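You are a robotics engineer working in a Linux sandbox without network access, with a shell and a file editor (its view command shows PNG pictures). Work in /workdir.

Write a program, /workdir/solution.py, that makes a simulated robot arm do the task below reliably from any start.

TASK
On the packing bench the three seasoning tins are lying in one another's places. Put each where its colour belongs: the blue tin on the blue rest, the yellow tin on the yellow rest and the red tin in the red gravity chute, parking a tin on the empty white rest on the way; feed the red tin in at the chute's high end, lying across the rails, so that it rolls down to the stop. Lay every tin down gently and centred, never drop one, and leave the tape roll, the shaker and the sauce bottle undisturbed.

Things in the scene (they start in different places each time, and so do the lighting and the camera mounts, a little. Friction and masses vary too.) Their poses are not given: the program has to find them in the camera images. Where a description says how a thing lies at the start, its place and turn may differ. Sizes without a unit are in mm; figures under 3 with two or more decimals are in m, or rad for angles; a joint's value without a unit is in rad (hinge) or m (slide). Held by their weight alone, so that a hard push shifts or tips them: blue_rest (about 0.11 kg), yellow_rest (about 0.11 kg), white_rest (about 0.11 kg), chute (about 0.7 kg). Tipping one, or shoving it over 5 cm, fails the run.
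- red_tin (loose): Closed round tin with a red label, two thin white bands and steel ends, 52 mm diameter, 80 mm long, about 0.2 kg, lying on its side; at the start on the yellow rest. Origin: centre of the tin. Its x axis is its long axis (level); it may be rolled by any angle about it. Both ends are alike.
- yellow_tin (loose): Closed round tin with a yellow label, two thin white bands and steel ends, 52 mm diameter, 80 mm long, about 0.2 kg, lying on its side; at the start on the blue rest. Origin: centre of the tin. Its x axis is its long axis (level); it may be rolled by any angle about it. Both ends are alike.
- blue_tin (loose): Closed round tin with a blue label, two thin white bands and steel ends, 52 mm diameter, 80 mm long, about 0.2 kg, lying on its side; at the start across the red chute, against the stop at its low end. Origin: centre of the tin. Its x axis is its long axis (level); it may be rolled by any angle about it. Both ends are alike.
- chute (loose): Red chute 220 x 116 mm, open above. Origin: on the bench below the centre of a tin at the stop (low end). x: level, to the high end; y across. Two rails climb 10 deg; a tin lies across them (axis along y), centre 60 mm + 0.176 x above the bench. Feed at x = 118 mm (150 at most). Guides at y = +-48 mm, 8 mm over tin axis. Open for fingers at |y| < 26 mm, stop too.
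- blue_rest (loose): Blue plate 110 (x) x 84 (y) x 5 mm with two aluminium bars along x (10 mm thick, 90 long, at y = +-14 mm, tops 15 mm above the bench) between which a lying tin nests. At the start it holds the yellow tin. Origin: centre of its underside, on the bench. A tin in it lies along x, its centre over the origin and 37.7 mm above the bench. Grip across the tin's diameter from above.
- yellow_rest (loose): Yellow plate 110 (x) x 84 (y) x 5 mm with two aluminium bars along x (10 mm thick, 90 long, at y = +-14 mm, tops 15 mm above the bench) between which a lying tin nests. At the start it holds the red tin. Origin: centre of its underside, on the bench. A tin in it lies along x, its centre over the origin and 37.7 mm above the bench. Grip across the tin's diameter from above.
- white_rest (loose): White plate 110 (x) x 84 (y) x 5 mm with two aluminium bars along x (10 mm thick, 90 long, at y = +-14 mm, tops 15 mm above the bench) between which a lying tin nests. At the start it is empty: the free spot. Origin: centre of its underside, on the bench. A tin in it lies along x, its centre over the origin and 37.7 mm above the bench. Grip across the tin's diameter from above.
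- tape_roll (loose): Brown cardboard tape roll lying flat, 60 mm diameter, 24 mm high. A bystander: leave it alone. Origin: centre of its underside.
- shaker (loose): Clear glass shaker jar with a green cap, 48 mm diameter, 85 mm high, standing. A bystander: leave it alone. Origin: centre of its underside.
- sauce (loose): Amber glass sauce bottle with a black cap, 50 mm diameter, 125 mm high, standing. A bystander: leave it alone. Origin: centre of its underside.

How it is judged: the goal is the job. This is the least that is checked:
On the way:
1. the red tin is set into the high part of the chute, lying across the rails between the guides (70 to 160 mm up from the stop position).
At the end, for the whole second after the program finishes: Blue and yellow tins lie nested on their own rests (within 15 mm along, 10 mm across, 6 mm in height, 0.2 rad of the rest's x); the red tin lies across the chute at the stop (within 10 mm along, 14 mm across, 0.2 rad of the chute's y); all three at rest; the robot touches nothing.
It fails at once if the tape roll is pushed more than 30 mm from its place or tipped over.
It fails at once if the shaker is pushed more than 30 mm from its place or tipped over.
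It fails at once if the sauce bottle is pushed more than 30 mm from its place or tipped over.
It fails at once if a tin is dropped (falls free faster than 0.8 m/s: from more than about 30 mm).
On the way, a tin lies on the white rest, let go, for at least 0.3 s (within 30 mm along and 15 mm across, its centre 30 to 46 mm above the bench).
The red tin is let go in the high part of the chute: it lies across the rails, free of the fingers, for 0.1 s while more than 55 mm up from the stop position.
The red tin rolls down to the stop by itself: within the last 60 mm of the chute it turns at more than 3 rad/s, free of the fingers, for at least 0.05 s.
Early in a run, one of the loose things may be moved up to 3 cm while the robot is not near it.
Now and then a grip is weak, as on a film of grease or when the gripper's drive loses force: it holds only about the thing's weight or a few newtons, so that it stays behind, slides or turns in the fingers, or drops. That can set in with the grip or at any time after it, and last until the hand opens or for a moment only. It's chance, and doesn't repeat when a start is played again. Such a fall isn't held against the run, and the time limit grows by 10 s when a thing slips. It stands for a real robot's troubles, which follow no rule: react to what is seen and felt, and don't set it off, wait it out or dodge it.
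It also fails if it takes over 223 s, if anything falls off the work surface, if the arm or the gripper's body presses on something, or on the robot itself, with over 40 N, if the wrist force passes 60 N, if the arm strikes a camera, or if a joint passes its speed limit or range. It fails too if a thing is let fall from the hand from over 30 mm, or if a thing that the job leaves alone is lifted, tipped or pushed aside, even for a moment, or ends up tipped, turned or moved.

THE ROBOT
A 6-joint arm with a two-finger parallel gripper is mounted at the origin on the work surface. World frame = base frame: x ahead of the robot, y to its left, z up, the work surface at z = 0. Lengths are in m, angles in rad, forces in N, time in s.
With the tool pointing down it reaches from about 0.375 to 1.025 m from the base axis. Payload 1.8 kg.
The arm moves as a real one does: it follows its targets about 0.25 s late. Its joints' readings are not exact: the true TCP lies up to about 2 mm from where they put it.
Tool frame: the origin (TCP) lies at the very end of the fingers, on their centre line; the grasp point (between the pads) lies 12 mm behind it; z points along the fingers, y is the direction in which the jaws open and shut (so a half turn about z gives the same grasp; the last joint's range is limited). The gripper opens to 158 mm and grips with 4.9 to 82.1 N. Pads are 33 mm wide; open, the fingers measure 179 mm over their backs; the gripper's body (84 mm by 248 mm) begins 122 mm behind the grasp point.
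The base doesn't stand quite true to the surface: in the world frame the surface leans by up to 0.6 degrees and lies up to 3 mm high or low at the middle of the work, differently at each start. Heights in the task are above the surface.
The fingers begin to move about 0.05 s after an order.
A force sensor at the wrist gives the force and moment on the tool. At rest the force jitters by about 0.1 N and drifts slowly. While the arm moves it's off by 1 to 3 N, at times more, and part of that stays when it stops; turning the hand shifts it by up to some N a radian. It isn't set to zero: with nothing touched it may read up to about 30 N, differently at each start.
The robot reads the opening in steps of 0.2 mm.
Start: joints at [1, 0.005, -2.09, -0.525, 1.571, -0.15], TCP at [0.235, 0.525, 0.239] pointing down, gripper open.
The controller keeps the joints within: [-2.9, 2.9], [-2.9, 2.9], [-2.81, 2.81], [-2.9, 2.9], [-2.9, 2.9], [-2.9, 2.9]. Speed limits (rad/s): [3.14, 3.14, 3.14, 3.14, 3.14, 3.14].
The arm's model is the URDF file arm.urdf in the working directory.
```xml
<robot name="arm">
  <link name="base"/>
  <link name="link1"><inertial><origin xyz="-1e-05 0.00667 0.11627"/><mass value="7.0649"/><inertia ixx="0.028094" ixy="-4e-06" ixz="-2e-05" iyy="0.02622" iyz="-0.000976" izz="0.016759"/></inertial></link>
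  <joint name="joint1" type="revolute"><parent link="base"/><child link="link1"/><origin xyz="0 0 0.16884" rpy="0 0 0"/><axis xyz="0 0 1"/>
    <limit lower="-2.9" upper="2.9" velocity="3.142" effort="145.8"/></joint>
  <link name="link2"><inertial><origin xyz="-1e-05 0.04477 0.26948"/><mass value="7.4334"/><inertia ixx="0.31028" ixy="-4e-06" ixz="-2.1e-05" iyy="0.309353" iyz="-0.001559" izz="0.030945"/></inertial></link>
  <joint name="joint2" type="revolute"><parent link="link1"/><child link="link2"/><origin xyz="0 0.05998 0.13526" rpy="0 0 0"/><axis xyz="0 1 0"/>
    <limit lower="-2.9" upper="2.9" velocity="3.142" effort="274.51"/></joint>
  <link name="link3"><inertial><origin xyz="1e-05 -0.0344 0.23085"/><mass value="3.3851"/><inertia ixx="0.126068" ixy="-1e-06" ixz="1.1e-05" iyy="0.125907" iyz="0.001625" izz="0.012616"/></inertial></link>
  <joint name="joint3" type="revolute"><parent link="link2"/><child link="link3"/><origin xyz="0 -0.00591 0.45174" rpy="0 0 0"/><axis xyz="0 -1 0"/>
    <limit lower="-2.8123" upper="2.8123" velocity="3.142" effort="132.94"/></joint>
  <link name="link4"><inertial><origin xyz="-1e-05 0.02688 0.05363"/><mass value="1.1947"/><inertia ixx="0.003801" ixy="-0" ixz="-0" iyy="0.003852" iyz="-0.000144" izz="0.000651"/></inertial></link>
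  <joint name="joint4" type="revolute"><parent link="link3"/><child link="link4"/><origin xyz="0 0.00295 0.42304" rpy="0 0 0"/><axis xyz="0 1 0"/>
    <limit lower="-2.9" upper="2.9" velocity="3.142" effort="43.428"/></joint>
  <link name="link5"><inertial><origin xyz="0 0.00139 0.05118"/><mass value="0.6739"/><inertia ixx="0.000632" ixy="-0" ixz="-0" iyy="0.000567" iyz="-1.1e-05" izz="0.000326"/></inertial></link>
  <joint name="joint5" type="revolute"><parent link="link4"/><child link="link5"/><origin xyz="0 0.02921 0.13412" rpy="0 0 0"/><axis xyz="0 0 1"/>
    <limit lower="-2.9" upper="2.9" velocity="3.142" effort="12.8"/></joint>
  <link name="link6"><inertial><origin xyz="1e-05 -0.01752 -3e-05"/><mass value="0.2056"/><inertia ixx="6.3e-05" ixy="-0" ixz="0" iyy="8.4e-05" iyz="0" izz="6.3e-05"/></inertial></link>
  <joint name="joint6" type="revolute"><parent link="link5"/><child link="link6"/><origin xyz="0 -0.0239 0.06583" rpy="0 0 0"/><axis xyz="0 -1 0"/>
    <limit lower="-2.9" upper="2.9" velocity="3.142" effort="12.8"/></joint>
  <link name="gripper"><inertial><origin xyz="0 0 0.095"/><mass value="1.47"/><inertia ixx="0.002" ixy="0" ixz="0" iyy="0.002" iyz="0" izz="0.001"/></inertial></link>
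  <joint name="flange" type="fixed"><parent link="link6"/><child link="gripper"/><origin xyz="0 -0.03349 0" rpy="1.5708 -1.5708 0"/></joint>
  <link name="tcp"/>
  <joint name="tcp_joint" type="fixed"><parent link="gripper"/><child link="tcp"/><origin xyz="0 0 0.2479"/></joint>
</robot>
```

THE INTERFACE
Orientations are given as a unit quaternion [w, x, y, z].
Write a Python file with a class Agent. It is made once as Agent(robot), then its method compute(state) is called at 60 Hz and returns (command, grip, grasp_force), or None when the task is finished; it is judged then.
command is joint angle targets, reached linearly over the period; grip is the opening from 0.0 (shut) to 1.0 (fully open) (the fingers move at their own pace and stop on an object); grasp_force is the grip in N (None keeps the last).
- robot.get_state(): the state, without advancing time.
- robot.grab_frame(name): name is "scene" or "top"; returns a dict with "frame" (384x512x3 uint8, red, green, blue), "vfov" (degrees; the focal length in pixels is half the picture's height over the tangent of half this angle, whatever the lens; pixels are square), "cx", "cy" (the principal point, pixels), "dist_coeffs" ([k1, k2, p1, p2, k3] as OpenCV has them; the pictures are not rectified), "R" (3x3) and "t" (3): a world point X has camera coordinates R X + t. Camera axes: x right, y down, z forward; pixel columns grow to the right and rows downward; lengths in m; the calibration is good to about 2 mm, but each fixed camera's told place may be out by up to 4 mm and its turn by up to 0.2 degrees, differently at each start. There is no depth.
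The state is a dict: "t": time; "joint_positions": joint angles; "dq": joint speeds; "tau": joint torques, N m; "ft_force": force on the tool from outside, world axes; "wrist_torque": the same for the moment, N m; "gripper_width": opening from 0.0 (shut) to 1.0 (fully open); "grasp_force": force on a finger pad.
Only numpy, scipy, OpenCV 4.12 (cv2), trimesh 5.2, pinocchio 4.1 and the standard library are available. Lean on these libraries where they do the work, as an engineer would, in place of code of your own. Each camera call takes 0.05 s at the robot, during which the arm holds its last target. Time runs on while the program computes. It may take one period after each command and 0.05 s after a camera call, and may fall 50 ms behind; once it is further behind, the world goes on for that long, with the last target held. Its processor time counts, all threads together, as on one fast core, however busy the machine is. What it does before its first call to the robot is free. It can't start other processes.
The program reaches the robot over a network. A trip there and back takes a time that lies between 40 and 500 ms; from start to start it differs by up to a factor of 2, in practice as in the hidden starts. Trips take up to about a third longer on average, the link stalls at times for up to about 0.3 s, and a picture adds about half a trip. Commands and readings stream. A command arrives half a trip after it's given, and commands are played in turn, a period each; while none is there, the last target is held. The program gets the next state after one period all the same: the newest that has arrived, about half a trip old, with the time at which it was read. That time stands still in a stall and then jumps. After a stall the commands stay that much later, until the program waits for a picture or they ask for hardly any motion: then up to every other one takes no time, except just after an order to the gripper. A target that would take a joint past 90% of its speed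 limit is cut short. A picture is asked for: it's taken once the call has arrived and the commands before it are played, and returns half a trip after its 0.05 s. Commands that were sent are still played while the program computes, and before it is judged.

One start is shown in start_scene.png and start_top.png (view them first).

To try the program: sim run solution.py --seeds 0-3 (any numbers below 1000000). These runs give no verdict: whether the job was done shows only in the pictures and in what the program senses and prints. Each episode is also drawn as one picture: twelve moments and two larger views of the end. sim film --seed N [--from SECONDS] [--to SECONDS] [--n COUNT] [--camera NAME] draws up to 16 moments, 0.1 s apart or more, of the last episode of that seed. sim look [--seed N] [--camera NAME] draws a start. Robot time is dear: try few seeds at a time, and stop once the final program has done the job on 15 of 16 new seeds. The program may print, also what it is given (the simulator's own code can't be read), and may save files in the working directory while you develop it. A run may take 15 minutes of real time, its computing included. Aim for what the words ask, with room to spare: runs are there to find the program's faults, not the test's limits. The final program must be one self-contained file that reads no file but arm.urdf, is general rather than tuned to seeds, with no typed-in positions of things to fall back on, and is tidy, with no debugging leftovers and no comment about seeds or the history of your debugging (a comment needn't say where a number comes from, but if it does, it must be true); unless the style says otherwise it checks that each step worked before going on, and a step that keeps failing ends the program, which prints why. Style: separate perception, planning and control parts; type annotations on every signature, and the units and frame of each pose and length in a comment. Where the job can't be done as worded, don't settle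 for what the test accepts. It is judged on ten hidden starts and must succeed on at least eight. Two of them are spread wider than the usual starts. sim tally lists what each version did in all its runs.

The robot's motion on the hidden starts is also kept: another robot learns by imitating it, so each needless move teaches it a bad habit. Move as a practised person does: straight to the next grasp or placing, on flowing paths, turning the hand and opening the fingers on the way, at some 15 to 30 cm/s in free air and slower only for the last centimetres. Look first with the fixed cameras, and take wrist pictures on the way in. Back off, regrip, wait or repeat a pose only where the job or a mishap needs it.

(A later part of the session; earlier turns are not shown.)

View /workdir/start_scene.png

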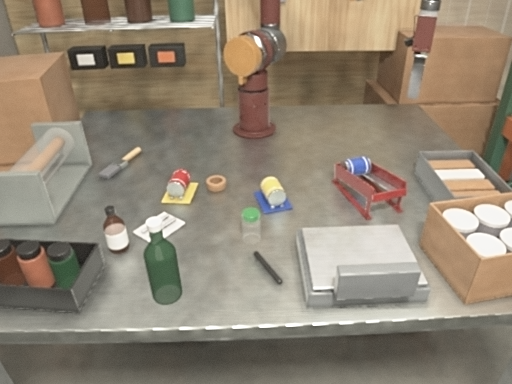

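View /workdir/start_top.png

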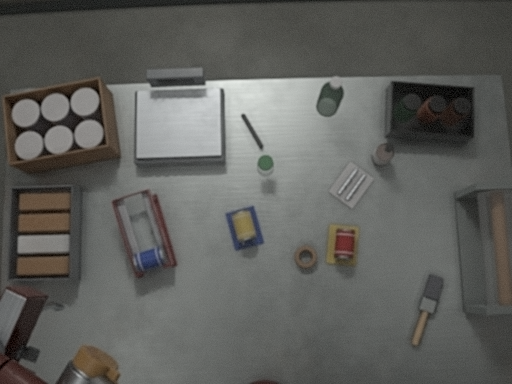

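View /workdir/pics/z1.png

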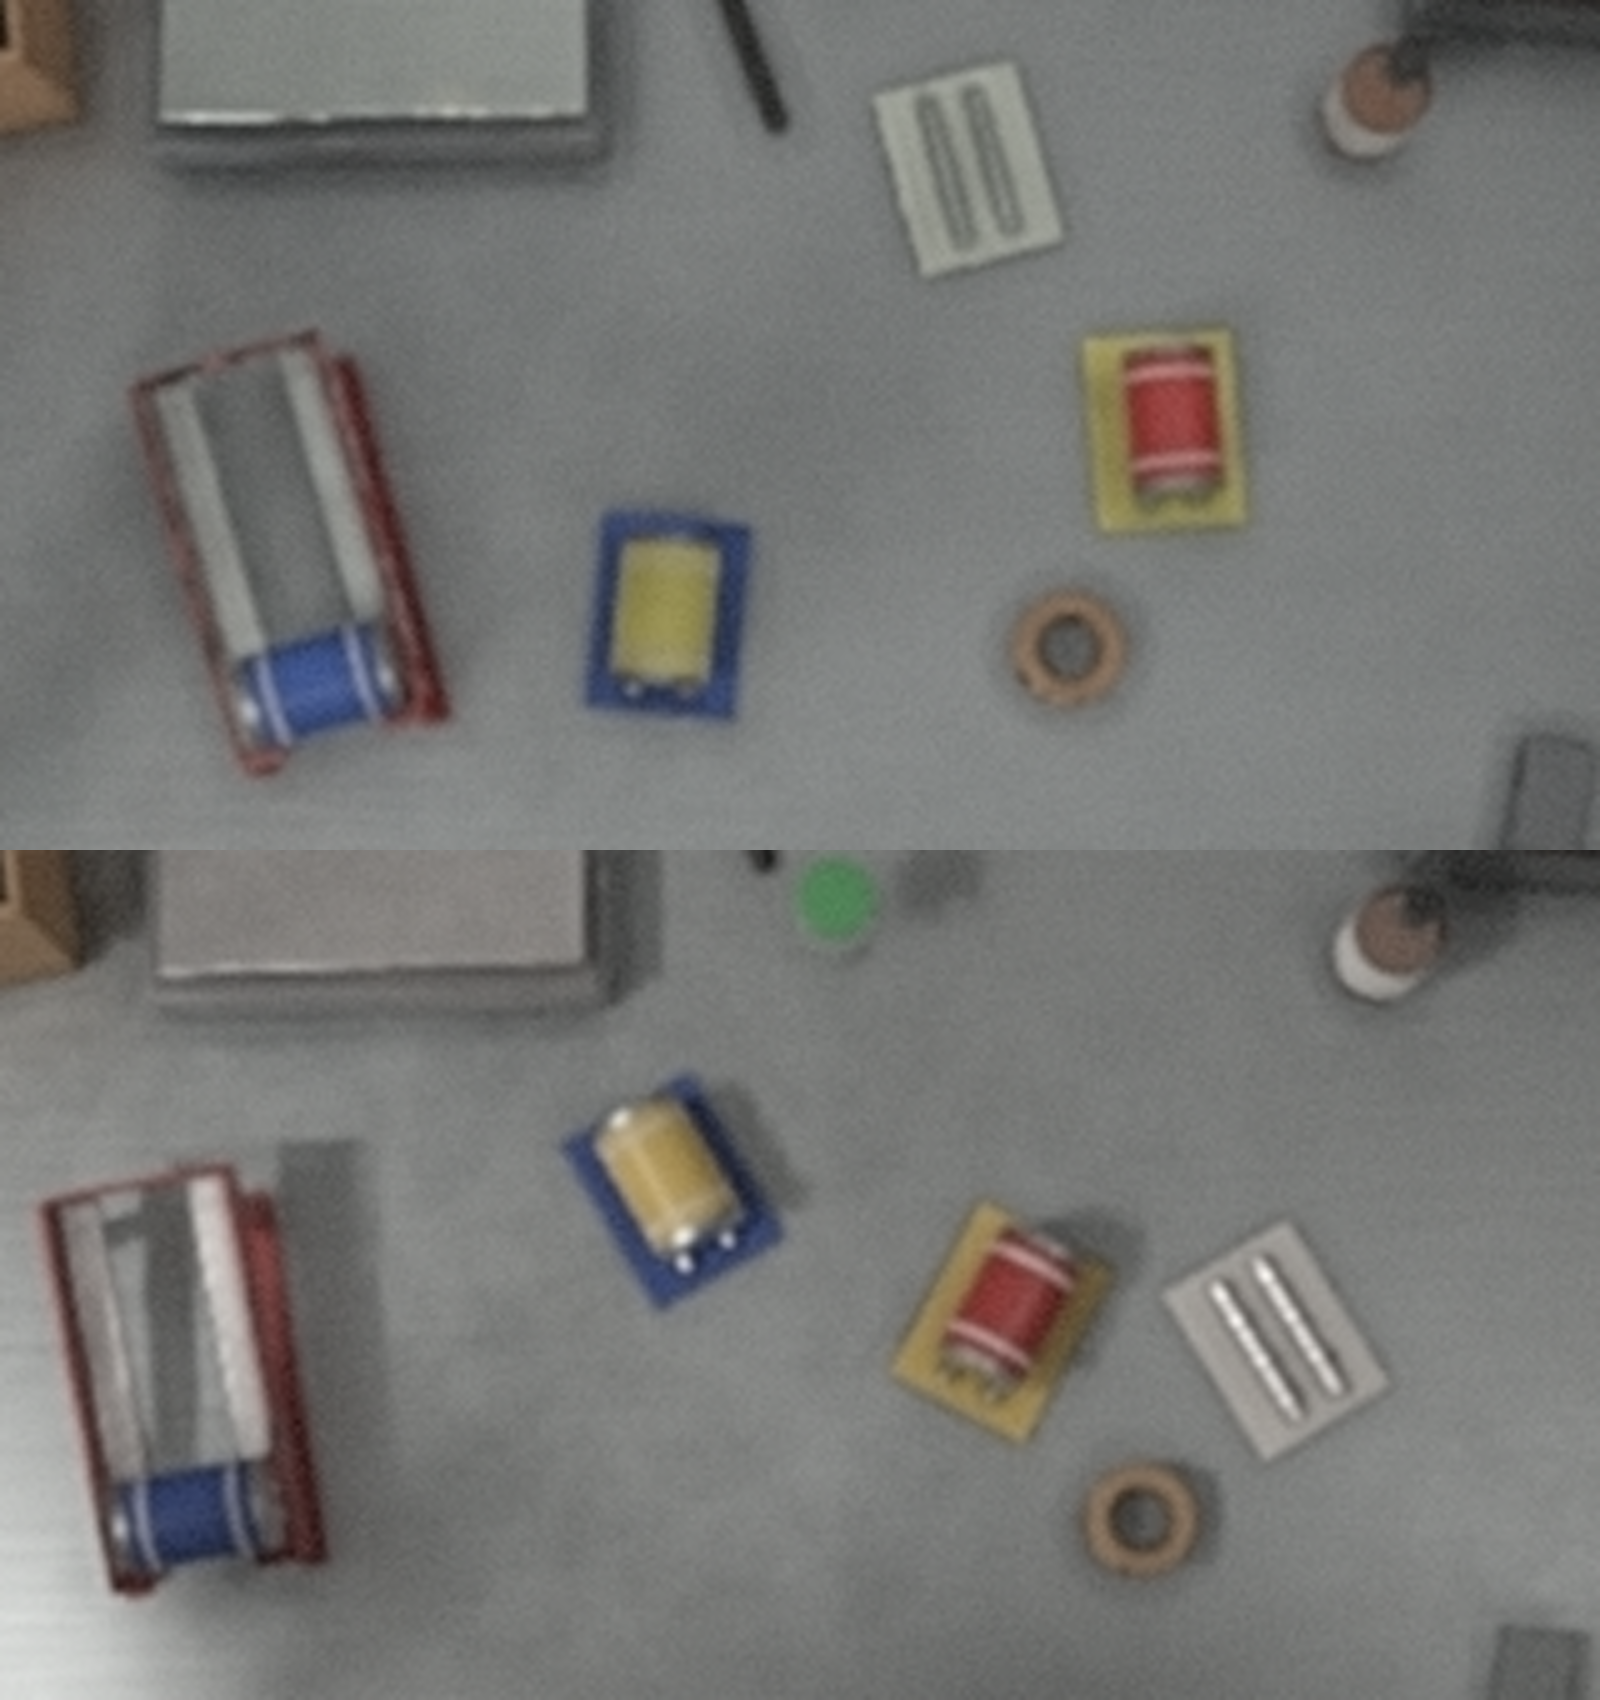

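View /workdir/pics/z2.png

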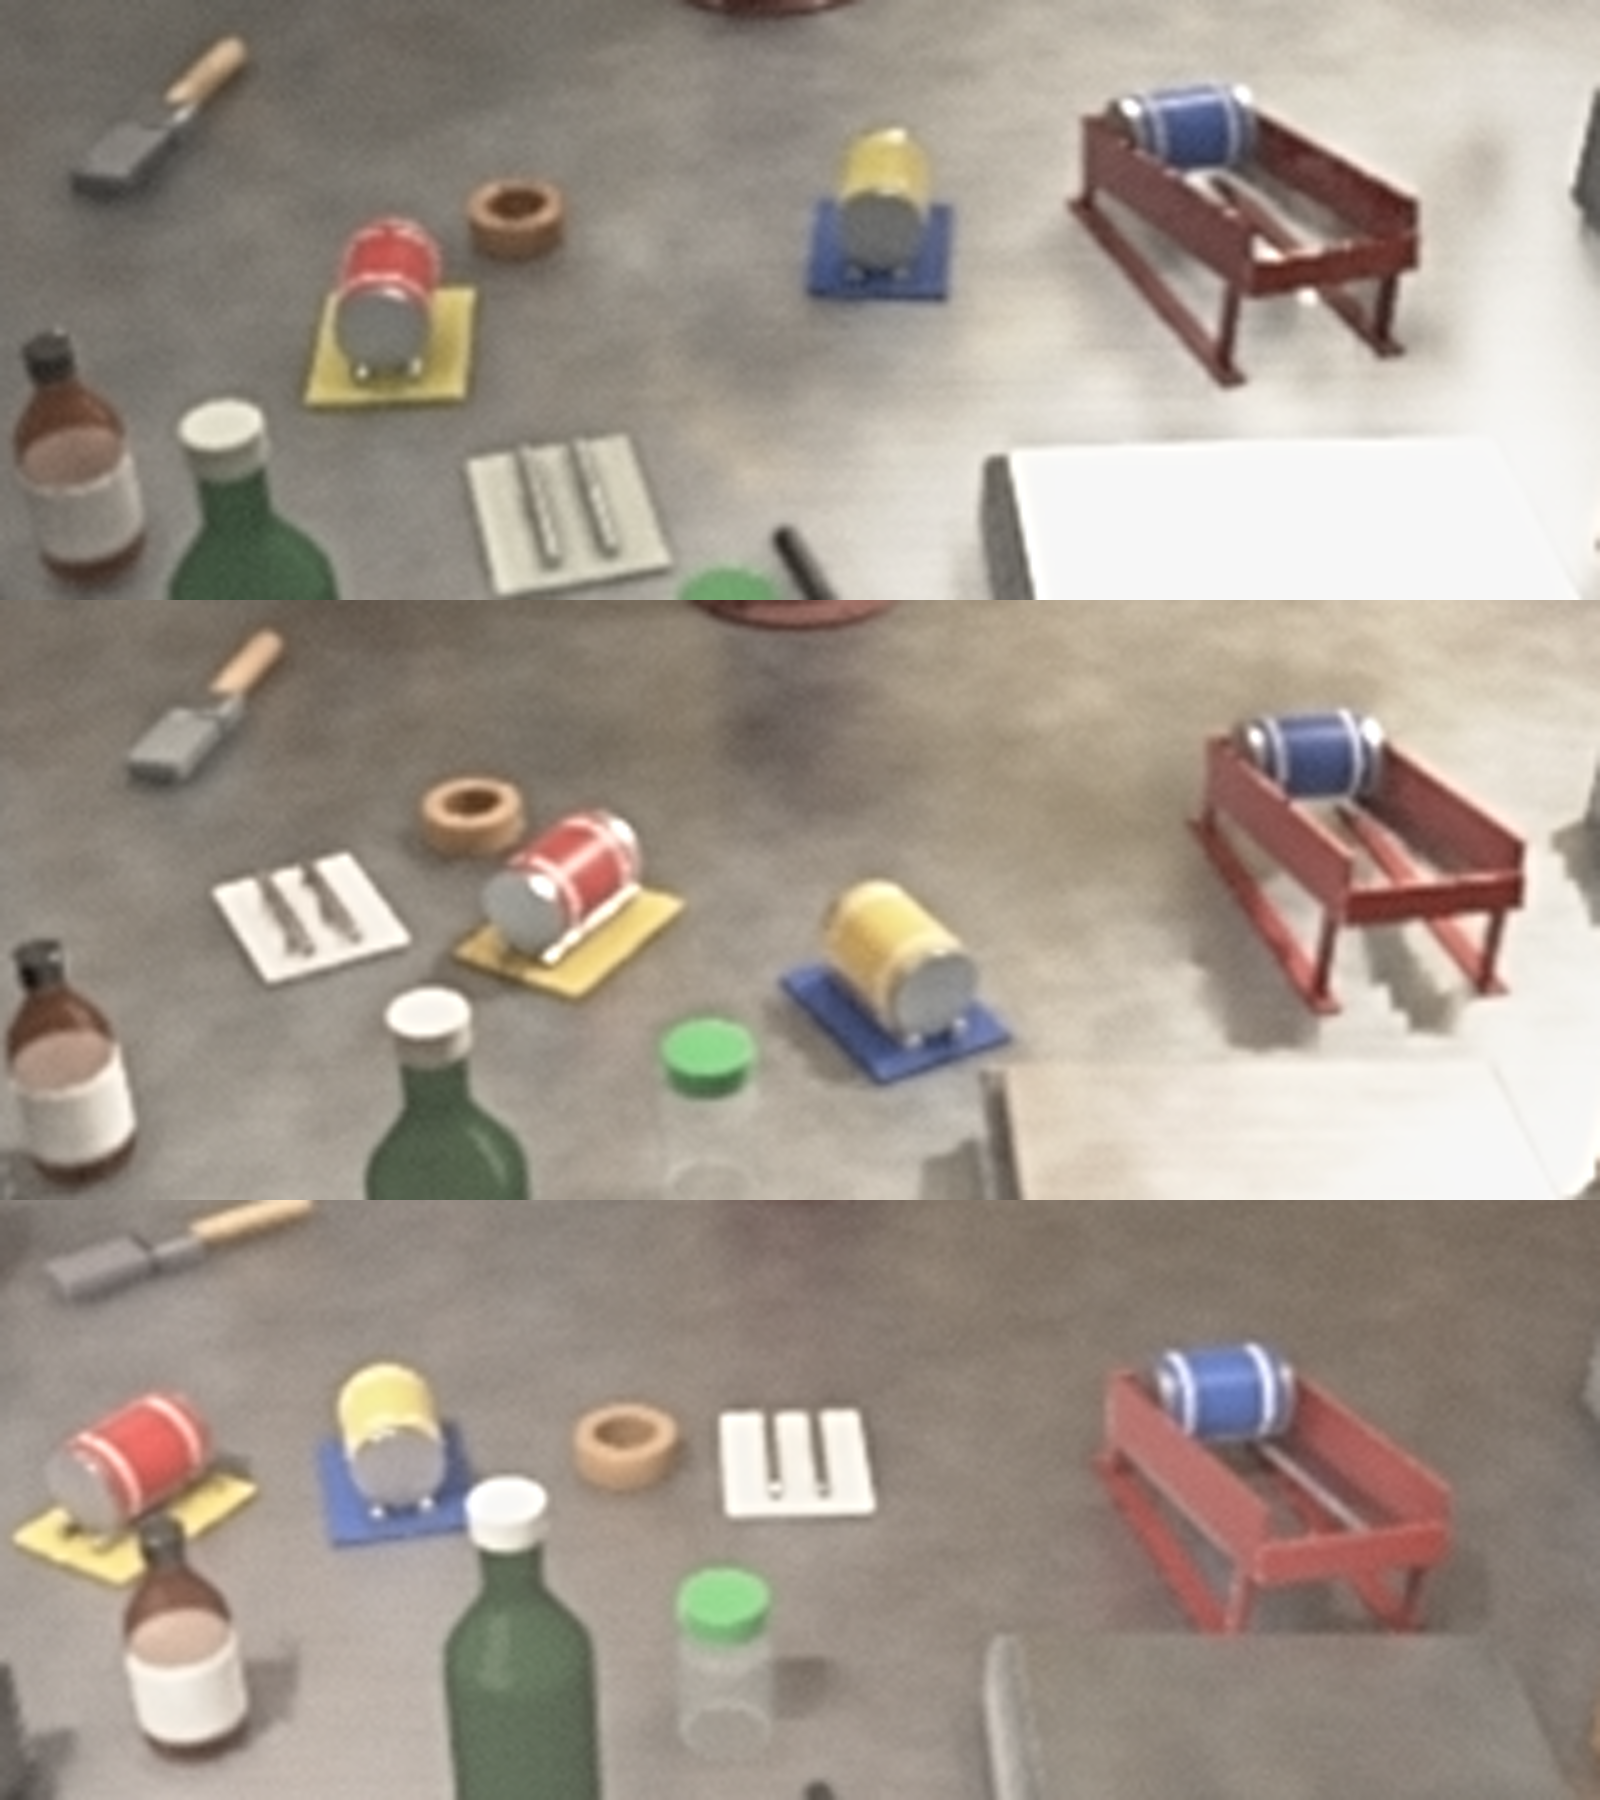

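```bash
cd /workdir; cat > probe.py <<'E'
import pickle, time, numpy as np, pinocchio as pin
M=pin.buildModelFromUrdf('arm.urdf'); D=M.createData(); F=M.getFrameId('tcp')
def fk(q):
    pin.framesForwardKinematics(M,D,q); return D.oMf[F].copy()
def ik(q,p,yaw):
    c,s=np.cos(yaw),np.sin(yaw); R=np.array([[c,s,0],[s,-c,0],[0,0,-1.]])
    for _ in range(5):
        T=fk(q); e=np.r_[p-T.translation,pin.log3(R@T.rotation.T)]
        q=q+np.linalg.solve(pin.computeFrameJacobian(M,D,q,F,pin.LOCAL_WORLD_ALIGNED),e)
    return q
class Agent:
    def __init__(s, robot):
        s.r=robot; s.g=s.run(); s.log=[]; s.fr=[]
    def compute(s, st):
        s.st=st
        c=next(s.g,None)
        if c is None: pickle.dump((s.log,s.fr),open(f'probe_{time.time_ns()%10**13}.pkl','wb'))
        else: s.log.append((st,c))
        return c
    def run(s):
        q=s.st['joint_positions'].copy(); T=fk(q); print(T); p=T.translation.copy(); y=np.arctan2(T.rotation[1,0],T.rotation[0,0]); print(y)
        g=1.0
        for p1,y1,g1 in (([.55,.2,.2],y+.0,.48),([.6,-.1,.17],y-1.2,.0),([.6,-.1,.15],y-1.2,.48)):
            p1=np.array(p1); n=120
            for i in range(1,n+1):
                u=i/n; u=u**3*(10-15*u+6*u*u); q=ik(q,p+u*(p1-p),y+u*(y1-y)); yield q,g,20
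            p,y=p1,y1; g=g1
            for i in range(90): yield q,g,20
            for n in ('top','scene'): s.fr.append((n,s.r.grab_frame(n),s.r.get_state()))
E
sim run probe.py --seeds 0; ls . pics
```

```text
seed 0: ran (15.89 s)
  peaks (forces smoothed over 0.04 s; joint_speed as a share of its limit): {'wrist_N': 1.64, 'joint_speed': 0.24}
  printed:
      R =
       0.408437    0.912779 -0.00379295
       0.912761   -0.408453 -0.00571561
    -0.00676634 -0.00112759   -0.999976
      p = 0.233677 0.523074 0.237073
    
    1.1500448014742348
seed 0 drawn, picture: /workdir/pics/film_17_0.png
1 run
.:
arm.urdf
cap.py
data
pics
probe.py
probe_8000387259002.pkl
start_scene.png
start_top.png
view.py

pics:
all_scene.png
all_top.png
film_17_0.png
look_1.png
look_2.png
look_3.png
look_4.png
z1.png
z2.png
```

```bash
cd /workdir; cat > v2.py <<'E'
import pickle,glob,cv2,numpy as np
from probe import fk
log,fr=pickle.load(open(glob.glob('probe_*.pkl')[0],'rb'))
np.set_printoptions(precision=4,suppress=True,linewidth=200)
for i in list(range(0,len(log),8)):
    st,c=log[i]; print(i,round(st['t'],3),(fk(st['joint_positions']).translation-fk(c[0]).translation)*1000,round(st['gripper_width']*158,1),c[1],round(st['grasp_force'],1),st['ft_force'],st['wrist_torque'])
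ims=[cv2.resize(f['frame'],None,fx=2,fy=2,interpolation=cv2.INTER_CUBIC) for n,f,s in fr]
cv2.imwrite('pics/z1.png',np.vstack([np.hstack(ims[i:i+2]) for i in (0,4)])[...,::-1])
E
python v2.py
```

View /workdir/pics/z1.png

View /workdir/pics/film_17_0.png

```text
0 0.0 [-0.0018  0.0018  0.0002] 157.9 1.0 0.0 [  8.1965  15.737  -26.3585] [ 0.3813 -0.4763 -0.1649]
8 0.0 [-1.1889  1.2142  0.1393] 157.9 1.0 0.0 [  8.1965  15.737  -26.3585] [ 0.3813 -0.4763 -0.1649]
16 0.017 [-7.1586  7.3177  0.827 ] 157.9 1.0 0.0 [  8.4489  15.6493 -26.3087] [ 0.3754 -0.49   -0.1557]
24 0.15 [-20.396   20.8889   2.4587] 157.9 1.0 0.0 [  8.1899  15.7466 -26.3287] [ 0.3837 -0.4651 -0.1625]
32 0.333 [-41.5725  42.5775   4.9627] 157.9 1.0 0.0 [  8.0997  15.6036 -26.3539] [ 0.3785 -0.4848 -0.169 ]
40 0.458 [-70.1991  72.1645   9.2378] 157.9 1.0 0.0 [  7.743   15.2818 -26.5701] [ 0.3561 -0.4448 -0.1643]
48 0.575 [-104.0569  108.449    15.0112] 157.9 1.0 0.0 [  7.4259  16.7224 -26.2311] [ 0.434  -0.4031 -0.1586]
56 0.708 [-138.561   141.3727   16.9374] 157.9 1.0 0.0 [  6.8016  16.1459 -26.6345] [ 0.4123 -0.3985 -0.1745]
64 0.808 [-170.1834  173.6532   20.3133] 157.9 1.0 0.0 [  6.8676  16.2338 -26.4215] [ 0.4407 -0.383  -0.1694]
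72 0.942 [-190.7434  195.2113   22.7294] 157.9 1.0 0.0 [  7.096   15.6297 -26.8019] [ 0.4244 -0.3961 -0.1633]
80 1.1 [-194.5906  200.1308   23.4957] 157.9 1.0 0.0 [  7.5138  16.4792 -26.6645] [ 0.4311 -0.3979 -0.1637]
88 1.233 [-189.7479  196.067    23.1303] 157.9 1.0 0.0 [  7.6013  16.4659 -26.7155] [ 0.4023 -0.4195 -0.1726]
96 1.4 [-163.2209  169.9698   20.29  ] 157.9 1.0 0.0 [  8.0929  17.6872 -27.2028] [ 0.4218 -0.4694 -0.1663]
104 1.492 [-148.0545  154.8153   20.6098] 157.9 1.0 0.0 [  8.1159  15.8548 -26.2496] [ 0.3043 -0.4311 -0.1705]
112 1.675 [-104.4476  105.6597   12.5524] 157.9 1.0 0.0 [  7.3251  15.0651 -27.7533] [ 0.3262 -0.4122 -0.1665]
120 1.8 [-73.6173  74.1862   9.3495] 157.9 0.48 0.0 [  8.2352  15.6172 -26.4844] [ 0.3223 -0.5328 -0.1529]
128 1.933 [-46.1909  45.2569   5.9486] 157.9 0.48 0.0 [  9.3505  15.3676 -26.2383] [ 0.3071 -0.5222 -0.1645]
136 2.008 [-33.8385  32.075    4.3528] 157.9 0.48 0.0 [  8.8041  14.9068 -26.535 ] [ 0.2942 -0.5289 -0.1597]
144 2.125 [-19.0309  16.6005   2.5324] 157.9 0.48 0.0 [  7.9559  15.1958 -26.8867] [ 0.2853 -0.5257 -0.1612]
152 2.242 [-8.8577  7.368   1.3913] 157.9 0.48 0.0 [  8.5726  15.0353 -26.351 ] [ 0.308  -0.5315 -0.1615]
160 2.483 [-1.6862  1.3176  0.0948] 113.3 0.48 0.0 [  8.0182  15.585  -26.7644] [ 0.3447 -0.4778 -0.1616]
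168 2.6 [-0.8412  0.7883  0.0412] 82.1 0.48 0.0 [  8.2256  15.7767 -26.607 ] [ 0.3623 -0.4905 -0.1655]
176 2.742 [-0.394   0.4697  0.0119] 76.1 0.48 0.0 [  8.1776  15.7756 -26.8505] [ 0.3598 -0.4819 -0.1617]
184 2.833 [-0.26    0.3542 -0.0014] 75.8 0.48 0.0 [  8.2526  15.7907 -26.6162] [ 0.3579 -0.4815 -0.1771]
192 2.967 [-0.1241  0.1824 -0.0071] 75.8 0.48 0.0 [  8.186   15.8674 -26.3924] [ 0.3615 -0.4902 -0.1605]
200 3.075 [-0.0605  0.1166  0.0027] 75.8 0.48 0.0 [  8.3823  15.8197 -26.7143] [ 0.3696 -0.476  -0.1724]
208 3.25 [-0.0315  0.061  -0.0098] 75.8 0.48 0.0 [  8.3893  15.7141 -26.5908] [ 0.3765 -0.4805 -0.1701]
216 4.658 [-0.0975  0.5706  0.0552] 75.8 0.48 0.0 [  8.3069  15.8132 -26.5448] [ 0.3731 -0.481  -0.1602]
224 4.833 [-0.8167  4.844   0.471 ] 75.8 0.48 0.0 [  8.2555  15.7709 -26.607 ] [ 0.3685 -0.4715 -0.1741]
232 5.0 [-2.5807 15.541   1.5557] 75.8 0.48 0.0 [  8.2183  15.8661 -26.5607] [ 0.3672 -0.4866 -0.1769]
240 5.133 [-5.633  33.7712  3.3646] 75.8 0.48 0.0 [  8.1929  15.7378 -26.633 ] [ 0.3581 -0.4725 -0.1694]
248 5.233 [-9.8964 59.3441  5.9182] 75.8 0.48 0.0 [  8.291   15.7624 -26.5412] [ 0.3601 -0.4853 -0.1696]
256 5.4 [-14.838   90.1013   9.0992] 75.8 0.48 0.0 [  7.9554  16.2958 -26.858 ] [ 0.3911 -0.4829 -0.1751]
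264 5.492 [-19.6815 123.5771  12.8302] 75.8 0.48 0.0 [  7.8848  16.0039 -26.4514] [ 0.4193 -0.4407 -0.1558]
272 5.583 [-23.603  156.3276  17.054 ] 75.8 0.48 0.0 [  7.62    16.3937 -26.1385] [ 0.4186 -0.4473 -0.1524]
280 5.792 [-28.5695 174.2855  15.6761] 75.8 0.48 0.0 [  8.1012  16.367  -26.9659] [ 0.4653 -0.4428 -0.1607]
288 5.858 [-32.9464 199.8103  18.515 ] 75.8 0.48 0.0 [  8.101   16.4488 -26.493 ] [ 0.4378 -0.4294 -0.1597]
296 5.992 [-33.2483 205.6199  20.1496] 75.8 0.48 0.0 [  8.9535  17.3905 -26.0406] [ 0.4241 -0.4306 -0.1405]
304 6.158 [-30.2821 188.8639  19.3471] 75.8 0.48 0.0 [  7.5557  16.3124 -26.491 ] [ 0.3519 -0.3859 -0.1369]
312 6.308 [-24.544  162.5182  19.8624] 75.8 0.48 0.0 [  7.8299  15.308  -25.9583] [ 0.3329 -0.3917 -0.1287]
320 6.442 [-20.8932 131.8764  15.6154] 75.8 0.48 0.0 [  8.4837  15.5393 -26.9195] [ 0.2631 -0.3811 -0.1163]
328 6.558 [-18.8427 102.4984   9.9254] 75.8 0.48 0.0 [  6.9991  14.0098 -27.507 ] [ 0.2476 -0.2866 -0.1019]
336 6.617 [-16.608   87.9245   8.3274] 75.8 0.0 0.0 [  8.4652  15.4226 -26.7548] [ 0.2244 -0.3138 -0.0996]
344 6.858 [-8.3793 37.6649  3.5324] 75.8 0.0 0.0 [  9.3378  14.4212 -25.8   ] [ 0.1944 -0.2696 -0.0675]
352 6.917 [-6.9899 28.6991  2.6389] 75.8 0.0 0.0 [  8.2169  14.5582 -26.026 ] [ 0.1795 -0.2683 -0.0554]
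360 7.05 [-4.4497 13.4137  1.0564] 75.8 0.0 0.0 [  8.8334  13.9839 -26.163 ] [ 0.1787 -0.2485 -0.0436]
368 7.242 [-1.3677  3.1104  0.3123] 61.7 0.0 0.0 [  9.5682  14.9034 -27.0756] [ 0.2156 -0.2583 -0.039 ]
376 7.275 [-1.1299  2.4095  0.1932] 52.7 0.0 0.0 [  9.3486  14.6692 -26.9204] [ 0.2244 -0.264  -0.0483]
384 7.408 [-0.5176  0.9789 -0.0011] 13.9 0.0 0.0 [  8.9332  14.6782 -26.5147] [ 0.2233 -0.2532 -0.0292]
392 7.667 [-0.1158  0.2343 -0.0101] 0.5 0.0 0.0 [  9.3893  15.0626 -26.8832] [ 0.2566 -0.2341 -0.0309]
400 7.8 [-0.08    0.0505 -0.0104] 0.5 0.0 0.0 [  9.5758  15.2061 -26.7416] [ 0.2527 -0.2487 -0.0314]
408 7.85 [-0.0578  0.0108 -0.0006] 0.5 0.0 0.0 [  9.4319  15.0337 -26.7274] [ 0.2574 -0.2568 -0.0472]
416 8.067 [-0.0535 -0.1049  0.0021] 0.5 0.0 0.0 [  9.4428  15.0902 -26.6187] [ 0.261  -0.2569 -0.0374]
424 9.617 [-0.0112 -0.012   0.0029] 0.5 0.0 0.0 [  9.3591  14.8394 -26.6156] [ 0.2354 -0.2501 -0.0415]
432 9.75 [-0.0019 -0.0282  0.227 ] 0.5 0.0 0.0 [  9.1816  14.716  -26.6121] [ 0.2453 -0.2484 -0.0359]
440 9.8 [ 0.0021 -0.0135  0.817 ] 0.5 0.0 0.0 [  9.3188  14.945  -26.7139] [ 0.2394 -0.2377 -0.0413]
448 10.033 [-0.0063 -0.0292  1.9061] 0.5 0.0 0.0 [  9.3486  14.8296 -26.6592] [ 0.2426 -0.2544 -0.0294]
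456 10.158 [ 0.0048 -0.02    3.4882] 0.5 0.0 0.0 [  9.3365  14.8914 -26.5395] [ 0.2535 -0.2392 -0.0475]
464 10.283 [-0.0004 -0.023   5.5114] 0.5 0.0 0.0 [  9.4453  14.9597 -26.5899] [ 0.2581 -0.247  -0.0418]
472 10.4 [ 0.2279 -0.0836  7.8414] 0.5 0.0 0.0 [  9.1234  15.0878 -26.5016] [ 0.251  -0.2325 -0.036 ]
480 10.567 [ 0.6054 -0.1846  9.7505] 0.5 0.0 0.0 [  9.0621  14.9835 -26.5913] [ 0.2589 -0.2355 -0.0411]
488 10.692 [ 1.1757 -0.3985 11.8087] 0.5 0.0 0.0 [  9.282   14.9981 -26.2252] [ 0.2558 -0.2313 -0.0371]
496 10.817 [ 1.9345 -0.6616 13.4779] 0.5 0.0 0.0 [  8.9024  14.7456 -26.205 ] [ 0.253  -0.2249 -0.0321]
504 10.942 [ 1.9815 -0.6817 14.0258] 0.5 0.0 0.0 [  9.1427  14.7922 -26.3688] [ 0.2417 -0.2295 -0.0387]
512 11.083 [ 0.6784 -0.2532 12.1099] 0.5 0.0 0.0 [  8.7952  14.6076 -27.0444] [ 0.2482 -0.2239 -0.0328]
520 11.217 [ 0.3695 -0.1589 10.4778] 0.5 0.0 0.0 [  8.4625  15.033  -27.2196] [ 0.2367 -0.2287 -0.0377]
528 11.35 [ 0.1558 -0.0531  8.8181] 0.5 0.0 0.0 [  8.4589  14.969  -26.67  ] [ 0.2432 -0.2223 -0.0233]
536 11.417 [ 0.1991 -0.1118  8.0028] 0.5 0.0 0.0 [  8.7512  14.5194 -26.7369] [ 0.2457 -0.2264 -0.0361]
544 11.617 [0.057  0.041  4.7274] 0.5 0.48 0.0 [  8.7334  14.9194 -26.4061] [ 0.2402 -0.2397 -0.0337]
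552 11.758 [0.0499 0.0858 2.8334] 0.5 0.48 0.0 [  9.0273  14.734  -26.2527] [ 0.2428 -0.226  -0.046 ]
560 11.883 [0.0348 0.0798 1.5871] 0.5 0.48 0.0 [  9.1662  14.7371 -26.6863] [ 0.2426 -0.2452 -0.0371]
568 12.008 [0.0459 0.0678 0.7704] 0.5 0.48 0.0 [  9.3497  14.6425 -26.8659] [ 0.242  -0.2412 -0.0411]
576 12.15 [0.0564 0.0755 0.2803] 21.3 0.48 0.0 [  9.4315  14.8529 -26.6393] [ 0.2248 -0.2508 -0.0387]
584 12.3 [0.0727 0.0547 0.1414] 64.7 0.48 0.0 [  9.1074  15.017  -26.7185] [ 0.248  -0.2436 -0.0339]
592 12.425 [0.0556 0.059  0.0602] 75.1 0.48 0.0 [  9.255   15.0745 -26.7993] [ 0.2474 -0.2433 -0.0389]
600 12.558 [0.0459 0.0905 0.0309] 75.8 0.48 0.0 [  9.1493  14.9877 -26.5814] [ 0.2445 -0.2438 -0.0417]
608 12.6 [0.0535 0.0779 0.0378] 75.8 0.48 0.0 [  9.4419  14.9413 -26.519 ] [ 0.2452 -0.2425 -0.0438]
616 12.733 [0.0346 0.0927 0.0138] 75.8 0.48 0.0 [  9.1166  15.0267 -26.6404] [ 0.2518 -0.2578 -0.0343]
624 12.933 [ 0.0256  0.0882 -0.0077] 75.8 0.48 0.0 [  9.1535  15.0948 -26.5888] [ 0.2342 -0.2413 -0.0362]
```

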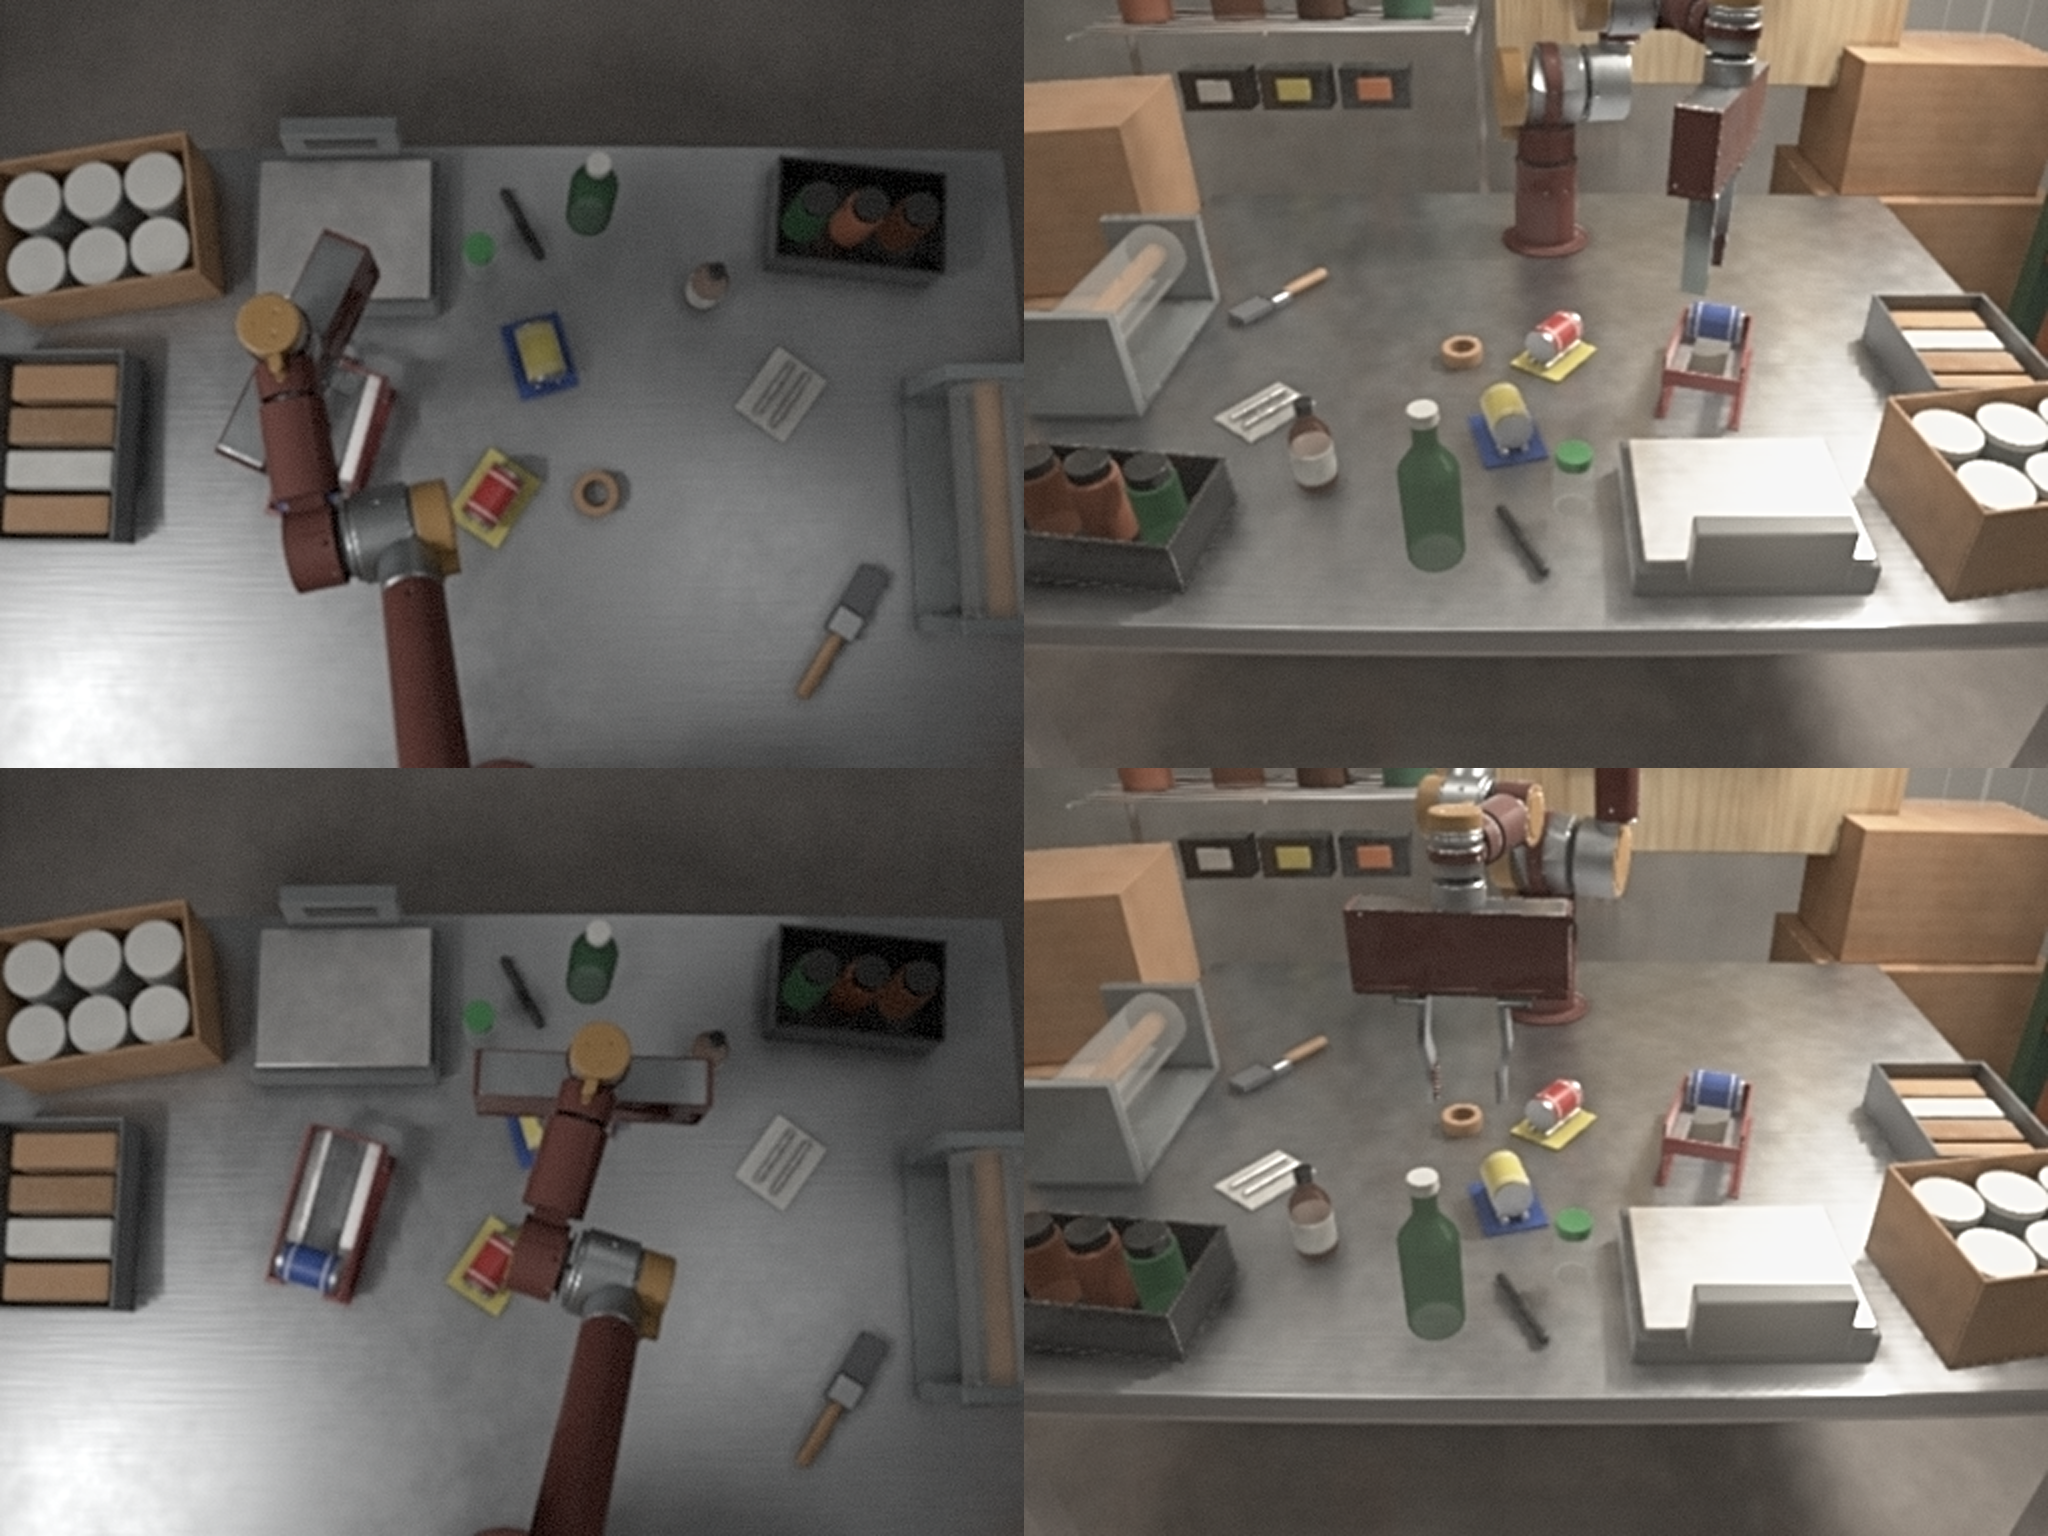

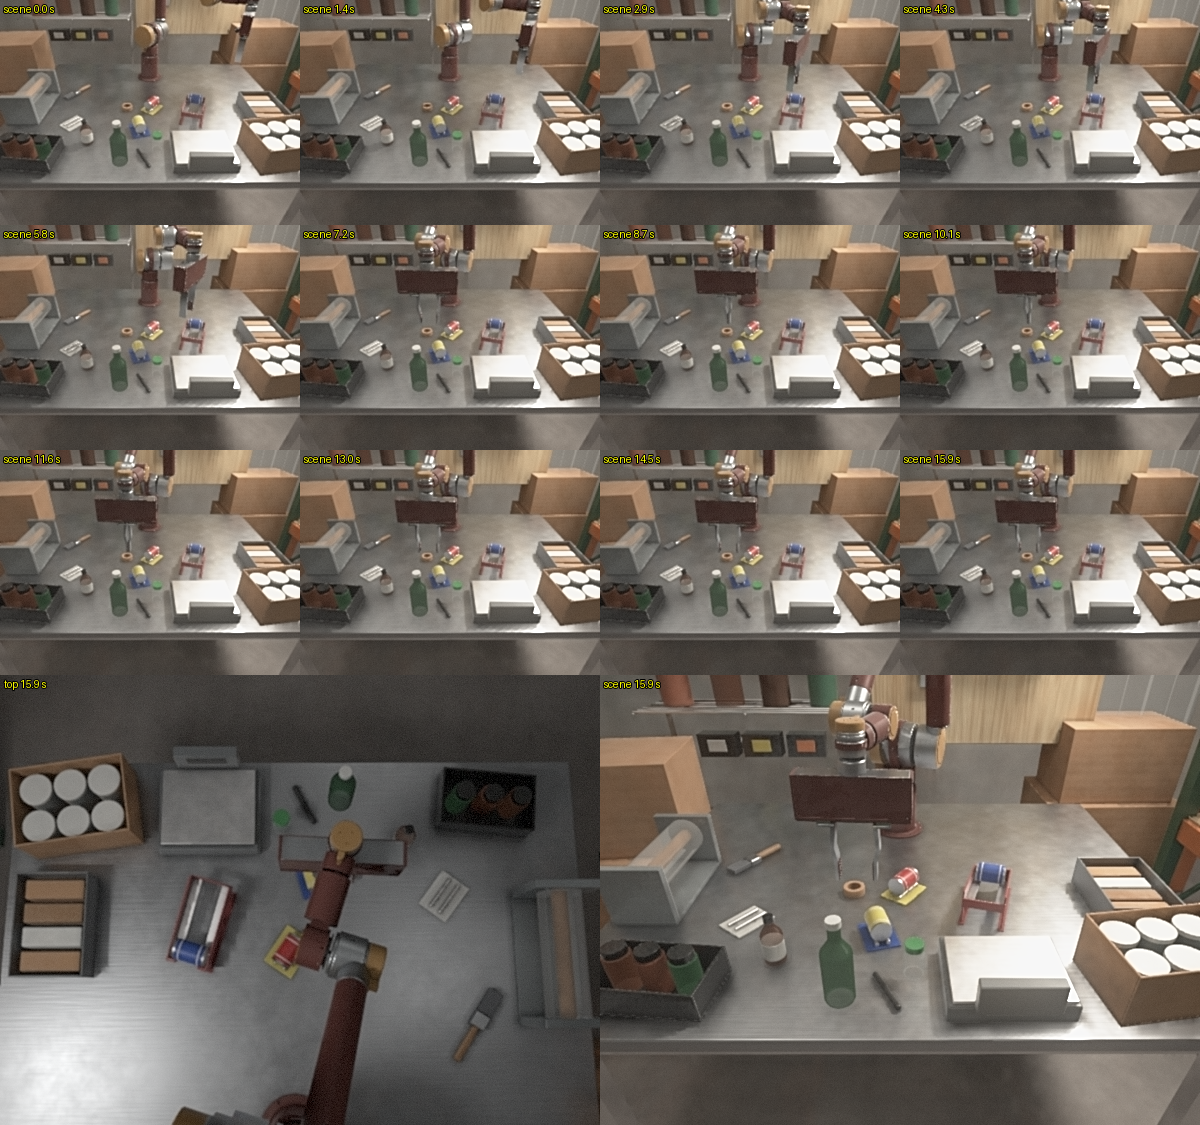

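```bash
cd /workdir; mkdir -p idle; cat > cap2.py <<'E'
import pickle, time, numpy as np, cv2
class Agent:
    def __init__(s, robot): s.r=robot
    def compute(s, st):
        prev=None; out=[]
        while s.r.get_state()['t']<16:
            f=s.r.grab_frame('top'); t=s.r.get_state()['t']; g=cv2.GaussianBlur(f['frame'].astype(np.float32),(0,0),1.5); g/=g.mean()
            if prev is None: out=[('top',f),('scene',s.r.grab_frame('scene'))]
            else:
                d=np.abs(g-prev).max(2)>0.15
                if d.sum()>15: print(t,d.sum(),np.argwhere(d).mean(0).round())
            prev=g
        pickle.dump((st,out),open(f'data/e{time.time_ns()%10**13}.pkl','wb'))
        return None
E
sim run cap2.py --seeds 16-23 | grep -v peaks
```

```text
seed 16: ran (17.79 s)
seed 17: ran (17.62 s)
seed 18: ran (17.48 s)
seed 19: ran (17.75 s)
seed 20: ran (17.47 s)
seed 21: ran (17.98 s)
seed 22: ran (17.92 s)
seed 23: ran (17.87 s)
8 run
```

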